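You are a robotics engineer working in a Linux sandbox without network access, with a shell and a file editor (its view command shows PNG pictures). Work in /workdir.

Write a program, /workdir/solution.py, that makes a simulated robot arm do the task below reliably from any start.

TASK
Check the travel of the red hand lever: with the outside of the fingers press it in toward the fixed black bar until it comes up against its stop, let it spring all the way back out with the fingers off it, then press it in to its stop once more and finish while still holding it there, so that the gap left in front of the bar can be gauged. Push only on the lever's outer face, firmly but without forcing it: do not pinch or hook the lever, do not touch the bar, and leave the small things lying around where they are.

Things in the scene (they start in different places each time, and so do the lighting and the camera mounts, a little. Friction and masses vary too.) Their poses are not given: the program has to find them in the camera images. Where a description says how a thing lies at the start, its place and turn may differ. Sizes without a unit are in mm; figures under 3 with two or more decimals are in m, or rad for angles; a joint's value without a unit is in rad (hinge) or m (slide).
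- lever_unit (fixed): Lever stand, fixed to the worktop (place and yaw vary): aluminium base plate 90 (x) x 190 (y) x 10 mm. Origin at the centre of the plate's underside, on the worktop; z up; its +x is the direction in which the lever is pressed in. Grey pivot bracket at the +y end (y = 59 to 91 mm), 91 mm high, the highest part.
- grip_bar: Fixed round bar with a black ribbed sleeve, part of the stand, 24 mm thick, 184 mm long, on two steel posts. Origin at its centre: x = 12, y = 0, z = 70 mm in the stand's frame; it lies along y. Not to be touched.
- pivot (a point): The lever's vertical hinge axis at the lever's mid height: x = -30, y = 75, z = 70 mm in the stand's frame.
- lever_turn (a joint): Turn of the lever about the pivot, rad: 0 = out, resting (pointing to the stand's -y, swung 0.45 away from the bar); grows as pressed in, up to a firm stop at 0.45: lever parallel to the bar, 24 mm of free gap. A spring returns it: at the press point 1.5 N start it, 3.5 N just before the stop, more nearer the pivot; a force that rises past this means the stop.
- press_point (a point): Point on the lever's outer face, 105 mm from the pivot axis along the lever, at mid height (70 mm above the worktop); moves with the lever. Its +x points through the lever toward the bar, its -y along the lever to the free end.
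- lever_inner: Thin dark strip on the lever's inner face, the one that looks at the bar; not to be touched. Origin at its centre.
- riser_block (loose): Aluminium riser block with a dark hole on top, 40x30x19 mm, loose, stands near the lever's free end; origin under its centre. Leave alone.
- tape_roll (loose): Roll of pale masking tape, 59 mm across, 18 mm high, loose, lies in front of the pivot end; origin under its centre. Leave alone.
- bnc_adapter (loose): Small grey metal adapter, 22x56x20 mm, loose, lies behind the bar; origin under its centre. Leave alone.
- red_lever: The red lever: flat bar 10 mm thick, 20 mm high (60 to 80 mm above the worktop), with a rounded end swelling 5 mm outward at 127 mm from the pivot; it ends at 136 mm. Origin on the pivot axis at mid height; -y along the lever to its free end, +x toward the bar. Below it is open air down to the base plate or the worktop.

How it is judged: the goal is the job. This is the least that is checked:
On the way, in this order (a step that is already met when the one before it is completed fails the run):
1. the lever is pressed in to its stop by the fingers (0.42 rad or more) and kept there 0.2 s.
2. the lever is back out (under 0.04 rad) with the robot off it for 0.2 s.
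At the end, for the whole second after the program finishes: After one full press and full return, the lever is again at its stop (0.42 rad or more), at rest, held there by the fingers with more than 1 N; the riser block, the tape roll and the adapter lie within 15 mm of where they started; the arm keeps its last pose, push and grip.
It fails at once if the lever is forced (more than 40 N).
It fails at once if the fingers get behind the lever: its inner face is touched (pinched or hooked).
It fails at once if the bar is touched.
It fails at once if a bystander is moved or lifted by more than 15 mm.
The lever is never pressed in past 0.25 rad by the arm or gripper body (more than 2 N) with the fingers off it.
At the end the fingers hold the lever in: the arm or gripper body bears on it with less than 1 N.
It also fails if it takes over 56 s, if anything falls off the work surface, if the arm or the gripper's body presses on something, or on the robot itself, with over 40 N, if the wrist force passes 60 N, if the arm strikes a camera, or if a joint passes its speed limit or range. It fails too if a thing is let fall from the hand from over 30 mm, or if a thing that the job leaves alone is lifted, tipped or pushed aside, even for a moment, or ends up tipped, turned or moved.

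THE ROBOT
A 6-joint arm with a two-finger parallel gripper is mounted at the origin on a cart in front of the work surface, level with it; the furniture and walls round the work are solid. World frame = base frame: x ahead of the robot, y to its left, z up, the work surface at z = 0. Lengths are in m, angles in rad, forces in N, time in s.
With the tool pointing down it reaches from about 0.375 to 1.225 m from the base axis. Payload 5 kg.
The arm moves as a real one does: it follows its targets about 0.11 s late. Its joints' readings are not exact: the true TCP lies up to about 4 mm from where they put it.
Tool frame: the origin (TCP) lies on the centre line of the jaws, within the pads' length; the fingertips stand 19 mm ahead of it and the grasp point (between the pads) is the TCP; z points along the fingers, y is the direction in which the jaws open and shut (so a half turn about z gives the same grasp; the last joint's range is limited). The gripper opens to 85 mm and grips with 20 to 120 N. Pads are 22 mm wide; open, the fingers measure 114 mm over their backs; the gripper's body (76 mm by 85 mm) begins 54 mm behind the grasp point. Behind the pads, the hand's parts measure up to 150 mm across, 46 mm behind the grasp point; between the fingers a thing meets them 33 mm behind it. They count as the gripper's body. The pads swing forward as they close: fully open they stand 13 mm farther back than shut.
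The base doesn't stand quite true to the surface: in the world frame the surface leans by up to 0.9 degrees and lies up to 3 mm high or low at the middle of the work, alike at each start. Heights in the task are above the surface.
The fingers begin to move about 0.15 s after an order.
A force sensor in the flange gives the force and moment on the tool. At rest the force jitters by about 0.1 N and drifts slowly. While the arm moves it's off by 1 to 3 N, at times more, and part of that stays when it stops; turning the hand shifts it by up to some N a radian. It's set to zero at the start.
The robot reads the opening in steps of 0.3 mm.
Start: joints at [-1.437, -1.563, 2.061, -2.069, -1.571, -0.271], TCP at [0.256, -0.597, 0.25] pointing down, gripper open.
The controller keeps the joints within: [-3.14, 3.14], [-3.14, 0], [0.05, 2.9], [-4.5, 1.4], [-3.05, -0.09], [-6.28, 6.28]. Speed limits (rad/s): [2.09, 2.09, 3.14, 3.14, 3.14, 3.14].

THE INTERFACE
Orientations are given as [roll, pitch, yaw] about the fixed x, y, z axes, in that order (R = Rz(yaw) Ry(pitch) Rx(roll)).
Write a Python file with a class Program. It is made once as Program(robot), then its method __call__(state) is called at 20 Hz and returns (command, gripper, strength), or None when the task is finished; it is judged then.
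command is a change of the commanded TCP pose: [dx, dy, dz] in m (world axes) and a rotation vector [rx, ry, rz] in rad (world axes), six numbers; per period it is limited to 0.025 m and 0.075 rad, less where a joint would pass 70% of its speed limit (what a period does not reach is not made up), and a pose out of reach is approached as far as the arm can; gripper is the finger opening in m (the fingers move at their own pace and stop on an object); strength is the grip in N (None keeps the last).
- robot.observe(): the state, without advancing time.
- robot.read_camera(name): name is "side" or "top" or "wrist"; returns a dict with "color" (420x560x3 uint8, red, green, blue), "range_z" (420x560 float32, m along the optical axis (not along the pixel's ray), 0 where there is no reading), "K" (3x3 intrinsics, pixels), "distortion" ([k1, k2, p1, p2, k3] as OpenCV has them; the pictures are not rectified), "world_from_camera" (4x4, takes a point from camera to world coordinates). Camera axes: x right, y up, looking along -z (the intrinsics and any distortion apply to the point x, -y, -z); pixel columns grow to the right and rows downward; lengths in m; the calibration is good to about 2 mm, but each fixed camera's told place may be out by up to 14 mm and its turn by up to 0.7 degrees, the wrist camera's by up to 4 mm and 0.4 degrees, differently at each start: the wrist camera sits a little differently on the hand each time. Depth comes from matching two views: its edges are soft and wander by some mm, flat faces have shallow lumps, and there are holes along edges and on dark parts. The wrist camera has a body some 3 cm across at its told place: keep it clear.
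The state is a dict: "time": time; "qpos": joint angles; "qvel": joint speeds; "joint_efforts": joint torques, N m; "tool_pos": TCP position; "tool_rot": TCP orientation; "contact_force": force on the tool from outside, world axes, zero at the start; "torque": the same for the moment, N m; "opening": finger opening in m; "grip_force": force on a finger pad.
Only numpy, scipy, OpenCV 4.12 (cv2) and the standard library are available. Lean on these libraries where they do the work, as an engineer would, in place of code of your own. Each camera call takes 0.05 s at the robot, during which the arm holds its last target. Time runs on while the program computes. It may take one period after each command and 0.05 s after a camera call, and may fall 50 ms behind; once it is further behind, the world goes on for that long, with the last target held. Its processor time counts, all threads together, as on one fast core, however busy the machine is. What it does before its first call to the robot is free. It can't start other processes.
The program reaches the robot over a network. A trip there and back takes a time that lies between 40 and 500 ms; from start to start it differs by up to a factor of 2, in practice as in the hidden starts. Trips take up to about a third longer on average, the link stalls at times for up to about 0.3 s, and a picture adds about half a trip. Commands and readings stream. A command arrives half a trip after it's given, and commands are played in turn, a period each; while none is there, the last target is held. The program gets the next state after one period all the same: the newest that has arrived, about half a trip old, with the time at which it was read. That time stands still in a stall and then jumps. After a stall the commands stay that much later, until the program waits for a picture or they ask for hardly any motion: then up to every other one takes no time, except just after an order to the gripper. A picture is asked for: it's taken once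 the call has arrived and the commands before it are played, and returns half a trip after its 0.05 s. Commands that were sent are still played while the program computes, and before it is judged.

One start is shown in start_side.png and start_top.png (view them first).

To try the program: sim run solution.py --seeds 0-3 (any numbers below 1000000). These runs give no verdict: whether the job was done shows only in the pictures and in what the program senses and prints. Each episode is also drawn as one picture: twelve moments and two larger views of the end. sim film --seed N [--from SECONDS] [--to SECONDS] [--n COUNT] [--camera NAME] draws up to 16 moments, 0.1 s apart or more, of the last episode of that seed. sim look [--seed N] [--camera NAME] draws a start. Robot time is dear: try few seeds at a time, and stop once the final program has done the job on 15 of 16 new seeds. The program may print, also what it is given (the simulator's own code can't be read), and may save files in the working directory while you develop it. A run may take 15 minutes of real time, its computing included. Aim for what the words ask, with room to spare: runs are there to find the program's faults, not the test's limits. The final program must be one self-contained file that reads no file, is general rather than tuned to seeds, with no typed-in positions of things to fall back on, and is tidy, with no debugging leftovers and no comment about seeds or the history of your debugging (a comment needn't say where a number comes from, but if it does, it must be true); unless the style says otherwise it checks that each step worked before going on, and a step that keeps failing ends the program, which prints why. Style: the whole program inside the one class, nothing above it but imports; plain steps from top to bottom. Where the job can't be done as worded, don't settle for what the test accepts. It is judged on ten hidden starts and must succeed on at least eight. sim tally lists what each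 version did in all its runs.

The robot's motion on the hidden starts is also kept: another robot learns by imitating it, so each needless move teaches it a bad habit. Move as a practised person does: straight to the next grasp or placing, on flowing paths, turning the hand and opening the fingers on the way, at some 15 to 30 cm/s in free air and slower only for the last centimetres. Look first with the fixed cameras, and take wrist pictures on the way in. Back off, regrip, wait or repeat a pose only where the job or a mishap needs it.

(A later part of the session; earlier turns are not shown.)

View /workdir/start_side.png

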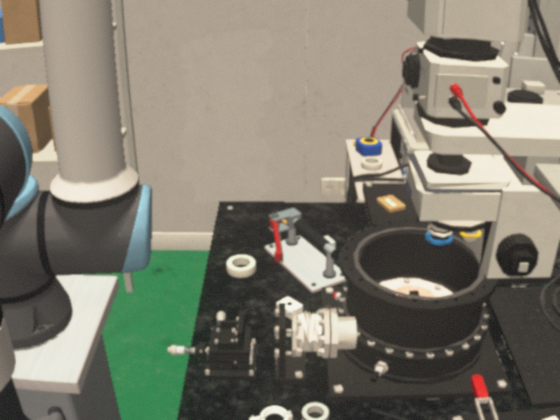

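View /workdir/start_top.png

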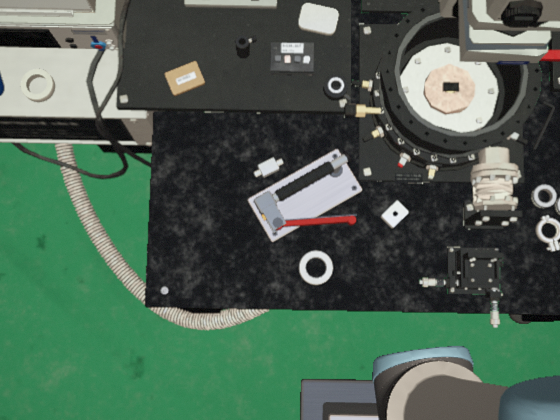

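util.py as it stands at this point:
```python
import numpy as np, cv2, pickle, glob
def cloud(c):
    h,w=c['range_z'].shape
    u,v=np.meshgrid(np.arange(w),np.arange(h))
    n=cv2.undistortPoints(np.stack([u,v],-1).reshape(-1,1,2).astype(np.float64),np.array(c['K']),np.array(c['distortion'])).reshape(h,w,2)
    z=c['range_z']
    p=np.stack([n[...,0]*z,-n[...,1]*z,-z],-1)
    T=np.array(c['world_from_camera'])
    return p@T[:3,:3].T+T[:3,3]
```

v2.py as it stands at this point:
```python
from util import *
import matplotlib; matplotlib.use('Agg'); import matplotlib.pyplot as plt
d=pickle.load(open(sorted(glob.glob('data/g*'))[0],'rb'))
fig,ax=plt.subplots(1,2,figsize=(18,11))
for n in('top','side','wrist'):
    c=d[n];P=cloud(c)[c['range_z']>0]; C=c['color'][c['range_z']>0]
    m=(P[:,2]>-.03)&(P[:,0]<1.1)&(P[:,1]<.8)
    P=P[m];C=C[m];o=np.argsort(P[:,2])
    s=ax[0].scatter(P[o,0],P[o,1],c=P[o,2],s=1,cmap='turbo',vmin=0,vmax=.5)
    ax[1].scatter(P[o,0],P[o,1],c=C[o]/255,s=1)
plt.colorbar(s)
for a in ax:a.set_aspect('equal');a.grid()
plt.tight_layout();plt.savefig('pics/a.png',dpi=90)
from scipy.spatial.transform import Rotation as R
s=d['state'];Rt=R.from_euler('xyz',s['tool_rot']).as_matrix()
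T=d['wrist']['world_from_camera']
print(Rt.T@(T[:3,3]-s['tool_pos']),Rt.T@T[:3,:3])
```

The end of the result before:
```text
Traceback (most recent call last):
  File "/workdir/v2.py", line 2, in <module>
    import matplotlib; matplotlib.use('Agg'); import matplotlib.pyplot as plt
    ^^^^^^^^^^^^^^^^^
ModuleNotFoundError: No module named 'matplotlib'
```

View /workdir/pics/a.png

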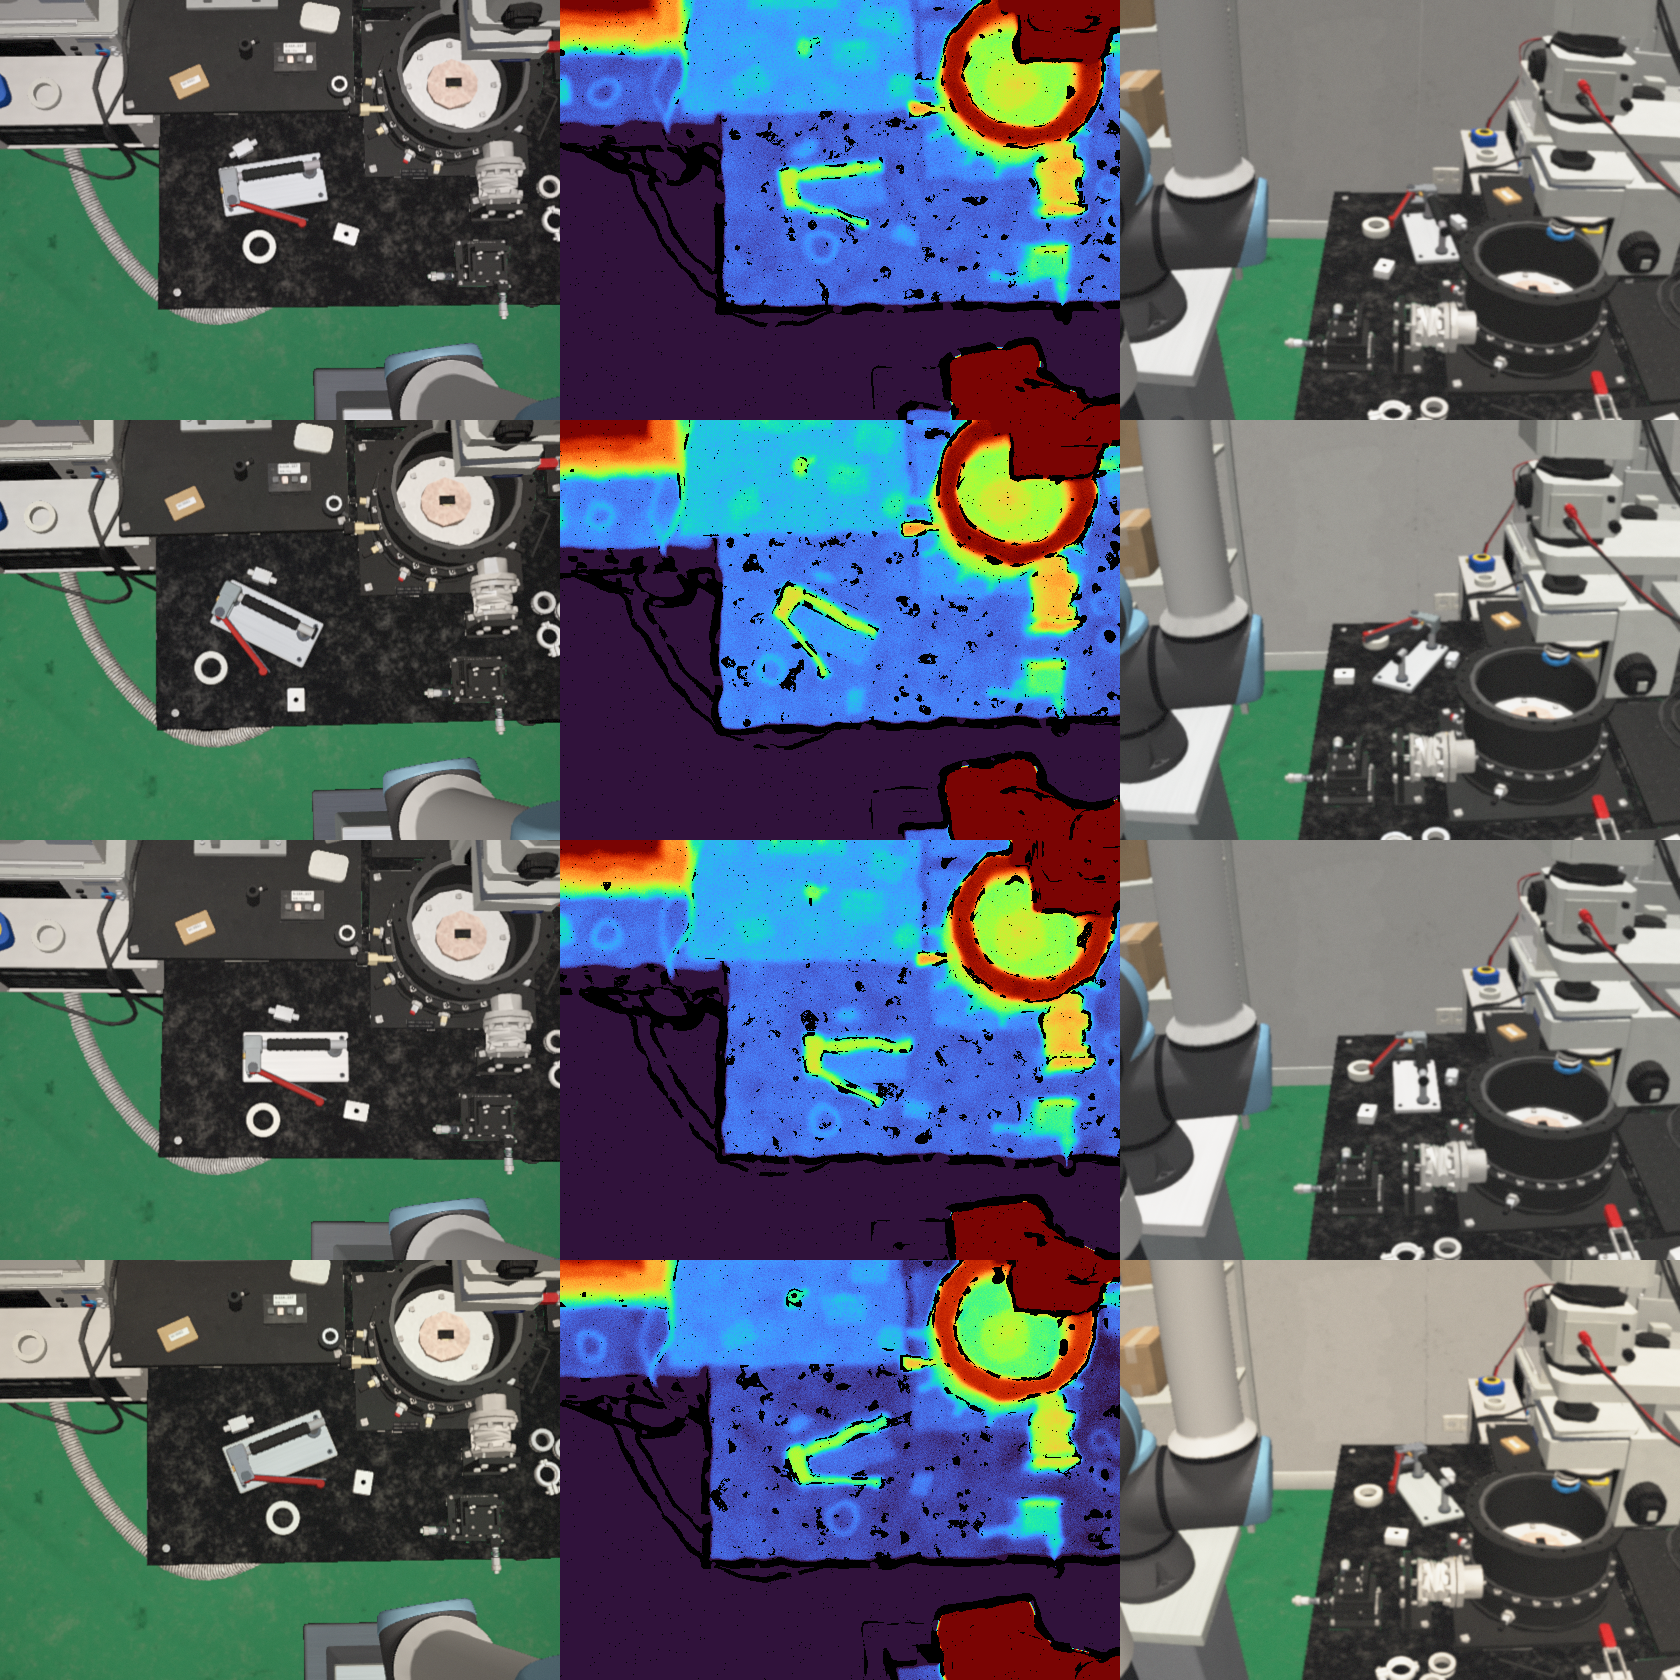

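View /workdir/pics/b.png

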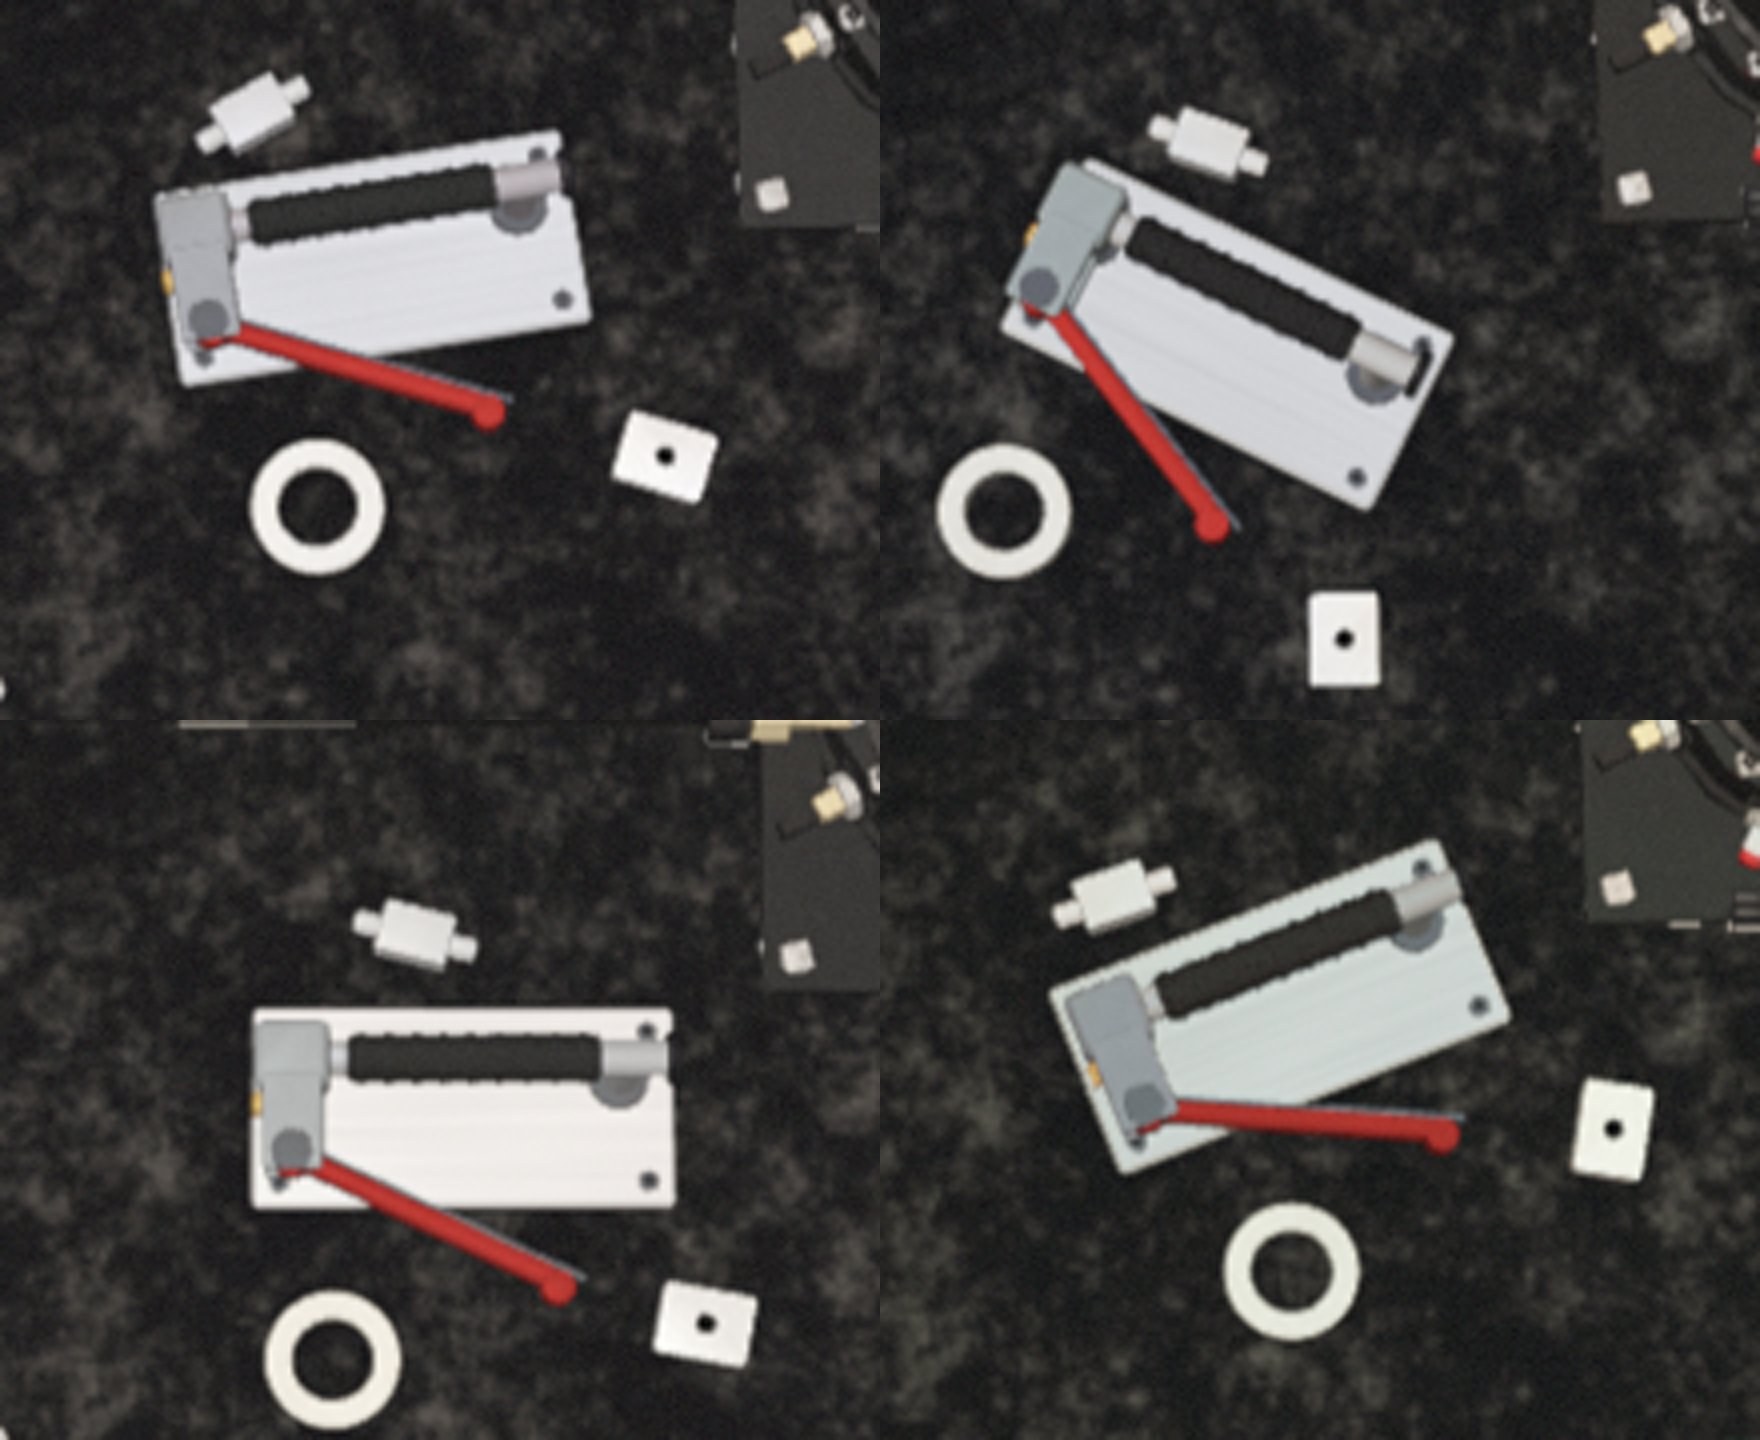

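```bash
cd /workdir; cat > v2.py <<'E'
from util import *
d=pickle.load(open(sorted(glob.glob('data/g*'))[0],'rb'))
S=600
A=np.zeros((int(1.7*S),int(1.3*S),3),np.uint8);B=A.copy()
Ps=[];Cs=[]
for n in('top','side','wrist'):
    c=d[n];Ps.append(cloud(c)[c['range_z']>0]); Cs.append(c['color'][c['range_z']>0])
P=np.vstack(Ps);C=np.vstack(Cs)
m=(P[:,2]>-.03)&(P[:,0]<1.09)&(P[:,0]>-.19)&(P[:,1]<.79)&(P[:,1]>-.89)
P=P[m];C=C[m];o=np.argsort(P[:,2]);P=P[o];C=C[o]
u=((P[:,0]+.2)*S).astype(int);v=((.8-P[:,1])*S).astype(int)
col=cv2.applyColorMap(np.clip(P[:,2]/.5*255,0,255).astype(np.uint8)[:,None],cv2.COLORMAP_TURBO)[:,0]
for a in(0,1):
  for b in(0,1):
    A[v+a,u+b]=col;B[v+a,u+b]=C[:,::-1]
for I in(A,B):
  for x in np.arange(-.2,1.1,.1):
    cv2.line(I,(int((x+.2)*S),0),(int((x+.2)*S),2000),(90,90,90));cv2.putText(I,'%.1f'%x,(int((x+.2)*S),12),0,.4,(255,255,255))
  for y in np.arange(-.9,.8,.1):
    cv2.line(I,(0,int((.8-y)*S)),(2000,int((.8-y)*S)),(90,90,90));cv2.putText(I,'%.1f'%y,(0,int((.8-y)*S)),0,.4,(255,255,255))
cv2.imwrite('pics/a.png',np.hstack([A,B]))
from scipy.spatial.transform import Rotation as R
s=d['state'];Rt=R.from_euler('xyz',s['tool_rot']).as_matrix()
T=d['wrist']['world_from_camera']
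print(Rt.T@(T[:3,3]-s['tool_pos']),Rt.T@T[:3,:3])
for x in np.arange(.3,.8,.05):
    print('%.2f'%x,' '.join('%4d'%(1000*np.percentile(np.r_[0,P[(abs(P[:,0]-x)<.025)&(abs(P[:,1]-y)<.025),2]],99)) for y in np.arange(-.6,.5,.05)))
E
python3 v2.py
```

View /workdir/pics/a.png

```text
[ 0.08199776  0.02256684 -0.12335306] [[ 7.35558960e-05  9.49182009e-01  3.14727673e-01]
 [ 9.99999989e-01 -3.03737708e-05 -1.42109075e-04]
 [-1.25327911e-04  3.14727680e-01 -9.49182001e-01]]
0.30  442  515  540  546  532    0    0    0    0    0   26    0  235    0    0    0    0    0    0    0    0    0
0.35    0  220    0   24   26   42   26   11   11   58   42   39   18   11   11   11   14   11   12   12   12   11
0.40    0    0    0    1   19   16    0   12   11   76   89   57   36   11   11   11   11   16   20   10    9   13
0.45    0    0    0    1    1    2    0   16   11   80   84   70   14   13   21   26   68   21   21   13    8    9
0.50    0    0   -1    0    0    0    0   16   23  116  116   80   35   11   12   15   72   72   75   92   11   11
0.55    0    0    0    0    0    0    0   18   49  119  119   66   22   18   15   12   82   85   87   94   20   11
0.60    0    0    0    0    0    0    0    9   38  168  174  176  175  169   20   28   77   74   67   60   11   12
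0.65    0    0    0    0    0    0    0   10   60  172  577  506  177  176  150  121   11   10   24   13    6    9
0.70    0    0    0    0    0    0    0   22  165  586  571  561  512  180  224  117   87   42   30   30   29   33
0.75    0    0    0    0    0    0    0   42  461  591  539  353  424  176  326  319  235  168  114   30   40   37
```

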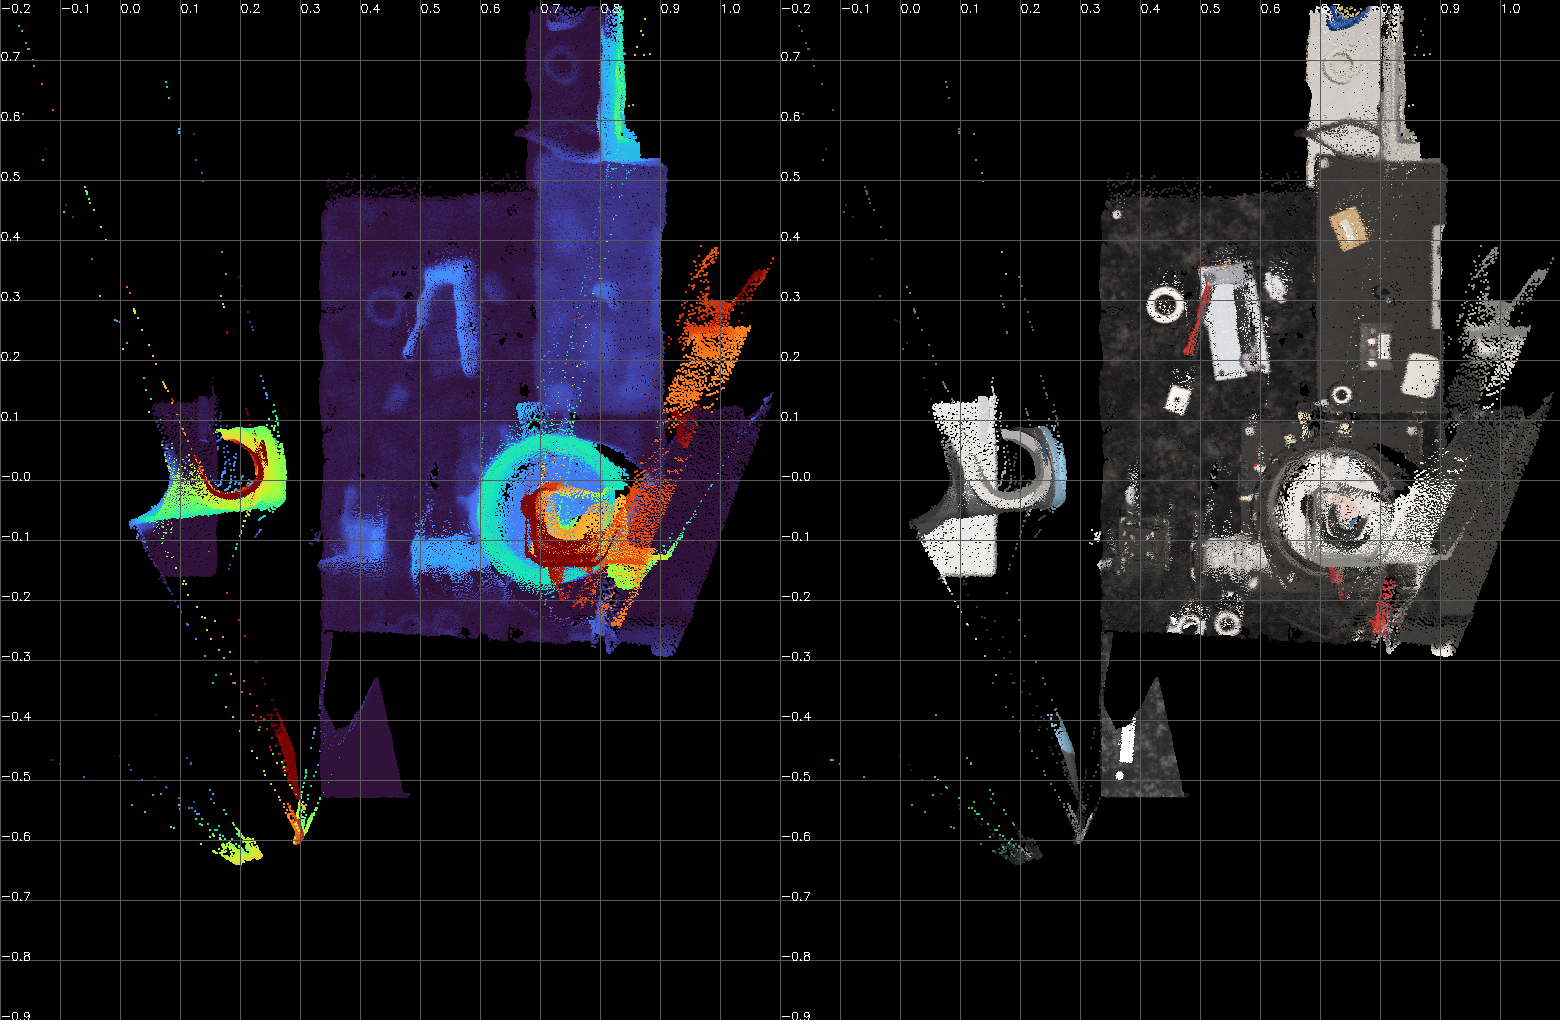

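```bash
cd /workdir; cat > hover.py <<'E'
import numpy as np, cv2, pickle, os
from scipy.spatial.transform import Rotation as R
class Program:
    def __init__(self, robot):
        self.r=robot; self.g=self.run(); self.log=[]
    def __call__(self, s):
        self.s=s; self.log.append(s)
        return next(self.g,None)
    def find(self,c):
        rgb=c['color'].astype(np.float32)
        red=(rgb[...,0]>1.7*rgb[...,1:].max(-1))&(rgb[...,0]>60)
        n,lab,st,_=cv2.connectedComponentsWithStats(red.astype(np.uint8))
        T=c['world_from_camera']
        for i in np.argsort(-st[1:,4])+1:
            if st[i,4]<60: break
            v,u=np.nonzero(lab==i)
            q=cv2.undistortPoints(np.c_[u,v].astype(float)[:,None],c['K'],c['distortion'])[:,0]
            ray=np.c_[q[:,0],-q[:,1],-np.ones(len(q))]@T[:3,:3].T
            P=(T[:3,3]+ray*((.08-T[2,3])/ray[:,2:]))[:,:2]
            m=P.mean(0);a=np.linalg.svd(P-m,full_matrices=False)[2][0]
            if a[1]<0:a=-a
            t=(P-m)@a
            print(st[i],m,a,np.ptp(t))
            if .1<np.ptp(t)<.16:
                return m+a*(t.min()+.135),np.arctan2(-a[0],a[1])
    def run(self):
        self.p=self.s['tool_pos'].copy(); self.yaw=self.s['tool_rot'][2]
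        top=self.r.read_camera('top')
        piv,yaw=self.find(top)
        ex=np.array([np.cos(yaw),np.sin(yaw)]);ey=np.array([-ex[1],ex[0]])
        goal=np.r_[piv-.1*ey-.035*ex,.15]
        p0=self.p.copy();y0=self.yaw
        mid=(p0+goal)/2;m2=mid.copy();m2[:2]*=.46/np.hypot(*mid[:2]);m2[2]=.24
        C=2*m2-mid
        N=90
        for k in range(1,N+1):
            s=.5-.5*np.cos(np.pi*k/N)
            p=(1-s)**2*p0+2*s*(1-s)*C+s*s*goal;y=y0+s*(yaw-y0)
            yield np.r_[p-self.p,0,0,y-self.yaw],0.,40.
            self.p=p;self.yaw=y
        w=self.r.read_camera('wrist');s1=self.r.observe()
        for k in range(10): yield np.zeros(6),0.,40.
        w2=self.r.read_camera('wrist')
        print(piv,yaw,self.find(w),self.find(w2),self.p,self.s)
        k=len([f for f in os.listdir('/workdir/data') if f.startswith('h')])
        pickle.dump(dict(top=top,w=w,w2=w2,log=self.log,s=self.s),open('/workdir/data/h%d_%d.pkl'%(k,int(piv[0]*1e4)),'wb'))
E
sim run hover.py --seeds 1-2; ls pics data
python3 - <<'E'
import sys;sys.path.insert(0,'/workdir')
from util import *
rows=[]
for f in sorted(glob.glob('/workdir/data/h*')):
    d=pickle.load(open(f,'rb'))
    c=d['w'];P=cloud(c)
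    z=cv2.applyColorMap(np.clip((P[...,2]+.02)/.2*255,0,255).astype(np.uint8),cv2.COLORMAP_TURBO);z[c['range_z']==0]=0
    rows.append(np.hstack([c['color'][...,::-1],z]))
cv2.imwrite('/workdir/pics/b.png',cv2.resize(np.vstack(rows),None,fx=1.5,fy=1.5))
E
```

View /workdir/pics/b.png

```text
seed 1: ran (6.92 s)
  peaks (forces smoothed over 0.04 s; joint_speed as a share of its limit): {'wrist_N': 0.37, 'joint_speed': 0.31}
  printed:
    [252 215  73  14 457] [0.45773075 0.24777822] [0.10492588 0.99448005] 0.12258612527046561
    [  39  141  285   46 5377] [0.46671091 0.24155235] [0.10191737 0.99479287] 0.13564907676897
    [  42  140  286   46 5405] [0.46669337 0.24149663] [0.10217247 0.9947667 ] 0.1356726296304146
    [0.46596783 0.32584867] -0.10511936653946044 (array([0.47400704, 0.31276826]), np.float64(-0.10209463695100736)) (array([0.47401484, 0.31277952]), np.float64(-0.10235107896663724)) [0.42066844 0.23007308 0.15      ] {'time': 5.3583, 'qpos': array([ 0.12913122, -1.75886391,  2.44612046, -2.25813456, -1.57085775,
            0.23425458]), 'qvel': array([-2.75516027e-04,  4.38599488e-04, -5.28121220e-05,  5.13549008e-05,
           -8.03813048e-04,  6.27223309e-05]), 'joint_efforts': array([-3.55021336e-01, -1.84338665e+01, -3.71392594e+01, -4.13310170e+00,
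           -2.37785732e-02, -7.35578640e-03]), 'tool_pos': array([0.42066784, 0.23006939, 0.14999779]), 'tool_rot': array([ 3.14155187e+00, -9.37168964e-05, -1.05123367e-01]), 'contact_force': array([2.94161003, 6.52003522, 0.38009513]), 'torque': array([ 0.01981558, -0.00464256,  0.11681007]), 'grip_force': 0.0, 'opening': 0.0}
seed 2: ran (7.08 s)
  peaks (forces smoothed over 0.04 s; joint_speed as a share of its limit): {'wrist_N': 0.57, 'joint_speed': 0.35}
  printed:
    [216 196  52  60 448] [0.47758012 0.32343395] [0.8146783  0.57991316] 0.1355841450000374
    [  53  175  272   47 4886] [0.46590175 0.32461098] [0.8262137  0.56335684] 0.13303533438062684
    [  53  189  274   29 4662] [0.46392016 0.32358419] [0.81783355 0.57545484] 0.133418689352774
    [0.53944348 0.3674702 ] -0.9521742382333558 (array([0.52553964, 0.36527529]), np.float64(-0.972353208478607)) (array([0.52485251, 0.36645822]), np.float64(-0.9576361302801947)) [0.43767869 0.33799262 0.15      ] {'time': 5.45, 'qpos': array([ 0.33754448, -1.61637342,  2.32685833, -2.2812895 , -1.5709085 ,
            1.28972157]), 'qvel': array([-0.00042992,  0.00013538, -0.00044124,  0.00015299,  0.00025833,
           -0.00025179]), 'joint_efforts': array([-4.35468032e-01, -3.16222287e+01, -3.64571790e+01, -4.13285182e+00,
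           -1.86021045e-02,  1.10295521e-03]), 'tool_pos': array([0.43768282, 0.33799007, 0.1500074 ]), 'tool_rot': array([ 3.14156947e+00, -1.10061859e-04, -9.52177084e-01]), 'contact_force': array([ 0.80769722, -0.33749607,  0.04287655]), 'torque': array([-0.00967157,  0.02447781,  0.00025444]), 'grip_force': 0.0, 'opening': 0.0}
seed 1 drawn, picture: /workdir/pics/film_6_1.png
seed 2 drawn, picture: /workdir/pics/film_6_2.png
2 run
data:
g0_94587.pkl
g1_94711.pkl
g2_94740.pkl
g3_94830.pkl
h0_4659.pkl
h1_5394.pkl

pics:
a.png
b.png
film_6_1.png
film_6_2.png
w.png
```

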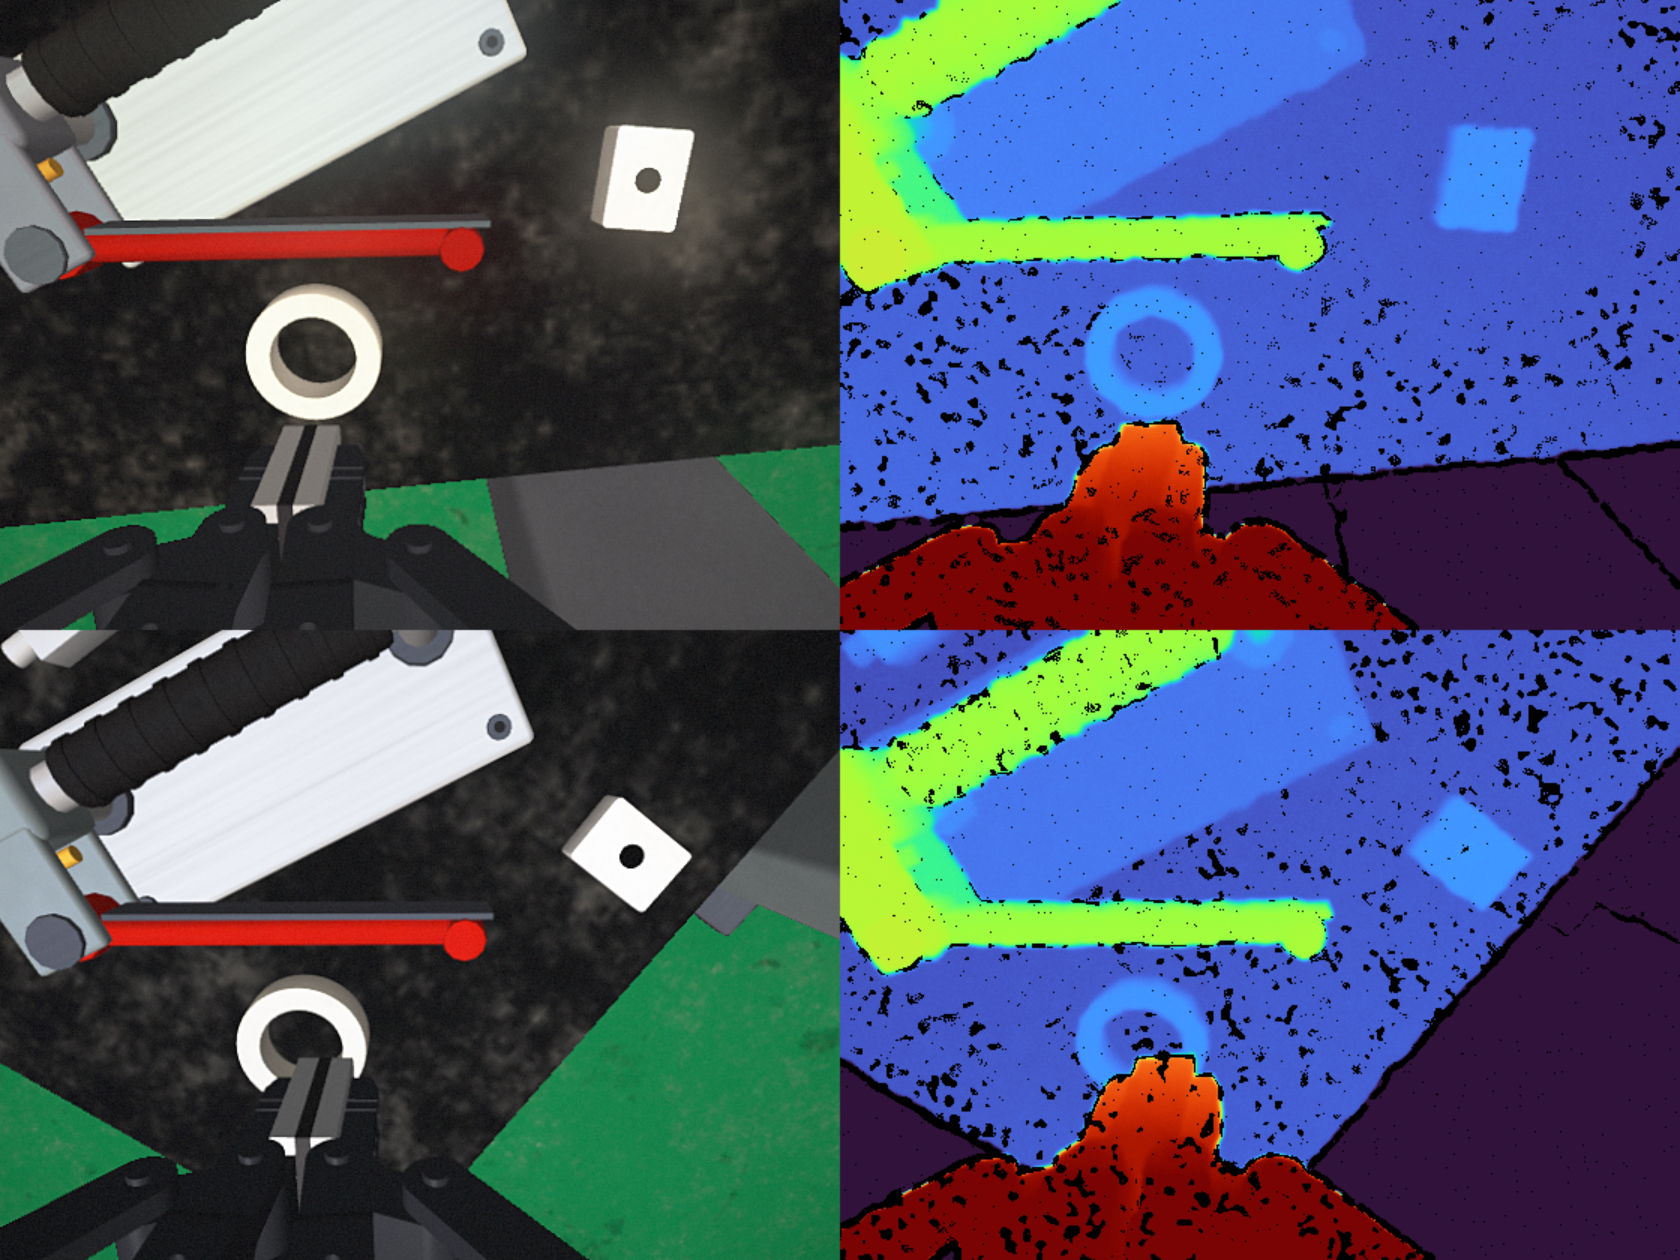

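```bash
cd /workdir; cat > v3.py <<'E'
from util import *
from scipy.spatial.transform import Rotation as R
np.set_printoptions(precision=4,suppress=True,linewidth=200)
ims=[]
for f in sorted(glob.glob('data/h*')):
    d=pickle.load(open(f,'rb'))
    for k in('w','w2'):
        c=d[k];P=cloud(c);ok=c['range_z']>0
        rgb=c['color'].astype(float)
        red=(rgb[...,0]>1.7*rgb[...,1:].max(-1))&(rgb[...,0]>60)
        er=cv2.erode(red.astype(np.uint8),np.ones((7,7)))>0
        zt=np.median(P[er&ok,2])
        pl=ok&(rgb.min(-1)>170)&(P[...,2]<.016)&(P[...,2]>.003)
        tb=ok&(rgb.max(-1)<90)&(abs(P[...,2])<.01)
        A=np.c_[P[tb][:,:2]-[.47,.25],np.ones(tb.sum())]
        print(k,'lever top',zt,np.percentile(P[er&ok,2],[10,90]),'plate',np.median(P[pl,2]),'table',np.linalg.lstsq(A,P[tb][:,2],rcond=None)[0],c['world_from_camera'][:3,3])
    s=d['s'];Rt=R.from_euler('xyz',s['tool_rot']).as_matrix()
    Q=(P[ok]-s['tool_pos'])@Rt
    Q=Q[(Q[:,2]<.03)&(abs(Q[:,1])<.03)]
    for z in np.arange(.024,-.04,-.004):
        q=Q[abs(Q[:,2]-z)<.002]
        if len(q)>5: print('%.0f'%(z*1000),len(q),np.percentile(q[:,0],[10,50,90])*1000,np.percentile(q[:,1],[2,98])*1000)
    yaw=s['tool_rot'][2];ex=np.array([np.cos(yaw),np.sin(yaw),0]);ey=np.array([-ex[1],ex[0],0])
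    a,b=np.meshgrid(np.arange(.125,-.06,-.000125),np.arange(.07,.01,-.000125))
    W=s['tool_pos']+a[...,None]*ey+b[...,None]*ex;W[...,2]=zt
    T=c['world_from_camera'];q=(W.reshape(-1,3)-T[:3,3])@T[:3,:3]*[1,-1,-1]
    uv=cv2.projectPoints(q,np.zeros(3),np.zeros(3),c['K'],c['distortion'])[0].reshape(*a.shape,2).astype(np.float32)
    im=cv2.remap(c['color'],uv,None,cv2.INTER_CUBIC)[...,::-1].copy()
    im[::80,::4]=255;im[::4,::80]=255
    ims.append(im)
    print(np.array([l['contact_force'] for l in d['log']])[::5].T.round(1))
    print(np.array([l['time'] for l in d['log']]))
cv2.imwrite('pics/a.png',np.vstack(ims))
E
python3 v3.py
```

View /workdir/pics/a.png

View /workdir/pics/film_6_1.png

```text
w lever top 0.08120159841228974 [0.0801 0.0822] plate 0.010667454292123901 table [-0.0136  0.0119  0.0015] [0.4999 0.1971 0.2738]
w2 lever top 0.08114369587395967 [0.08   0.0821] plate 0.010662253633286267 table [-0.0136  0.0118  0.0015] [0.4998 0.199  0.2734]
24 21 [-16.4885   5.0486   6.0377] [-12.6979  10.3508]
20 39 [-12.2786   3.7192   7.353 ] [-18.4238   9.9102]
16 56 [-14.7329   7.0733   9.7781] [-16.0855  12.3605]
12 170 [ 2.3879  9.6685 10.79  ] [-16.5475  10.2497]
8 319 [ 5.5716  9.5319 10.6317] [-15.8913  10.4739]
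4 404 [ 5.9134  7.5724 10.3892] [-17.1043  10.4299]
0 472 [ 5.5233  7.5662 10.7097] [-17.7118  10.6815]
-4 549 [ 5.9217  9.8845 10.9829] [-15.7892  10.7642]
-8 571 [ 5.6026  8.4058 10.8034] [-15.7387  10.8405]
-12 542 [ 5.9805  9.652  10.6881] [-14.9161  11.3343]
-16 444 [ 6.269  10.0703 10.8141] [-21.7512  19.3675]
-20 648 [ 4.1419  9.181  11.0029] [-18.7544  18.206 ]
-24 814 [ 4.607  10.5722 12.5053] [-24.3481  21.605 ]
-28 1722 [ 3.1768 11.0091 12.5978] [-25.8114  26.2658]
-32 2515 [-2.5076 11.0447 12.3277] [-28.4507  27.8078]
-36 3387 [ 0.1897 10.6459 11.8589] [-28.6351  27.9639]
[[ 0.  -0.1  0.2 -0.2 -1.1  1.4  0.4  2.2  2.9  2.3  2.8  2.2  3.9  4.2  2.6  1.1  3.4  2.4  3.5  3.2  2.9]
 [ 0.  -0.2 -0.3  0.7 -0.9  0.5  2.1  1.8  2.5  1.1  2.8  2.7  3.   4.1  5.2  5.9  6.3  6.6  6.1  6.   6.5]
 [ 0.   0.3 -0.6 -0.9 -1.3 -0.3 -1.1  1.4 -0.9  1.   2.2 -0.1  0.1  0.6 -1.4 -0.5  0.7  1.5 -0.3  0.5  0.4]]
[0.     0.2083 0.2583 0.3083 0.3583 0.4083 0.4583 0.5083 0.5583 0.6083 0.6583 0.7083 0.7583 0.8083 0.8583 0.9083 0.9583 1.0083 1.0583 1.1083 1.1583 1.2083 1.2583 1.3083 1.3583 1.4083 1.4583 1.5083
 1.5583 1.6    1.6583 1.7083 1.7583 1.8083 1.8583 1.9083 1.95   2.0083 2.0583 2.1083 2.1583 2.2083 2.2583 2.3083 2.3583 2.4083 2.4583 2.5083 2.5583 2.6083 2.6583 2.7083 2.75   2.8083 2.8583 2.9083
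 2.9583 3.0083 3.0583 3.1083 3.1583 3.2083 3.2583 3.3083 3.3583 3.4083 3.4583 3.5083 3.5583 3.6083 3.6583 3.7083 3.7583 3.8083 3.8583 3.9083 3.95   4.0083 4.0583 4.1    4.1583 4.2083 4.2583 4.3083
 4.3583 4.4083 4.4583 4.5083 4.5583 4.6083 4.6583 4.9083 4.9583 5.0083 5.05   5.1083 5.1583 5.2083 5.2583 5.3083 5.3583]
w lever top 0.07978174599162005 [0.0785 0.0814] plate 0.009031071821650805 table [-0.0148  0.0053 -0.0006] [0.4671 0.2562 0.2738]
w2 lever top 0.07979340870227528 [0.0786 0.0813] plate 0.009047104570007625 table [-0.0148  0.0054 -0.0006] [0.4668 0.2581 0.2734]
24 22 [-15.3118  -2.8697   4.6268] [-24.7239  12.8084]
20 48 [-6.8497  2.2044  6.6887] [-22.2955  13.4507]
16 85 [-4.8334  7.6369  8.5902] [-21.555   13.7319]
12 274 [3.9585 8.6405 9.1769] [-15.2604  13.6172]
8 386 [4.2915 6.7395 9.0281] [-13.8022  13.8125]
4 451 [4.3456 7.8221 9.1537] [-12.435   13.8168]
0 444 [4.0544 6.8437 9.2243] [-13.2033  14.3415]
-4 519 [4.049  7.7343 9.3199] [-12.445   14.2691]
-8 573 [3.8888 7.8489 9.2065] [-12.6867  14.1201]
-12 469 [4.3612 8.5525 9.2079] [-15.4704  13.8501]
-16 657 [3.1523 8.2641 9.1712] [-21.487   14.6728]
-20 497 [-1.8212  7.1254  9.9093] [-22.0551  22.9291]
-24 892 [ 2.2474  9.238  11.0635] [-25.6904  24.3674]
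-28 1933 [-5.1488  9.0795 10.7872] [-26.2321  28.5654]
-32 2310 [ 3.8406  9.4517 10.8917] [-28.3458  28.3677]
-36 3283 [-1.247   7.4942 10.0913] [-28.6291  28.758 ]
[[ 0.  -0.3  0.1 -1.  -1.3  0.5 -0.1 -2.2  0.2 -1.1 -1.2 -0.7  0.8 -0.2 -0.5  1.3 -2.1 -0.1 -0.1  0.6  0.8]
 [ 0.  -0.3 -0.3 -1.4 -1.9 -1.3 -1.2 -0.7  1.1 -0.3  0.   1.4 -0.9  1.1 -2.3  0.8  0.8  0.2 -0.3 -0.1 -0.3]
 [ 0.  -0.2  0.3 -0.1 -0.8 -1.7 -0.9 -0.2 -0.1  0.4 -1.  -0.4  0.6  0.4  1.4  0.7  0.7 -0.1  0.9  0.   0. ]]
[0.     0.225  0.2833 0.3333 0.375  0.4333 0.4833 0.5333 0.5833 0.6333 0.6833 0.7333 0.7833 0.825  0.8833 0.9333 0.975  1.0333 1.0833 1.125  1.1833 1.2333 1.2833 1.3333 1.3833 1.4333 1.4833 1.5333
 1.5833 1.6333 1.6833 1.725  1.7833 1.8333 1.8833 1.9333 1.9833 2.0333 2.0833 2.1333 2.175  2.2333 2.2833 2.3333 2.3833 2.4333 2.4833 2.5333 2.5833 2.6333 2.675  2.7333 2.7833 2.825  2.8833 2.925
 2.975  3.025  3.075  3.1333 3.1833 3.2333 3.2833 3.3333 3.3833 3.4333 3.4833 3.5333 3.575  3.6333 3.6833 3.725  3.7833 3.825  3.875  3.9333 3.975  4.0333 4.0833 4.1333 4.1833 4.2333 4.2833 4.325
 4.3833 4.4333 4.4833 4.525  4.5833 4.6333 4.6833 5.     5.05   5.0917 5.15   5.1917 5.25   5.3    5.35   5.4    5.45  ]
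```

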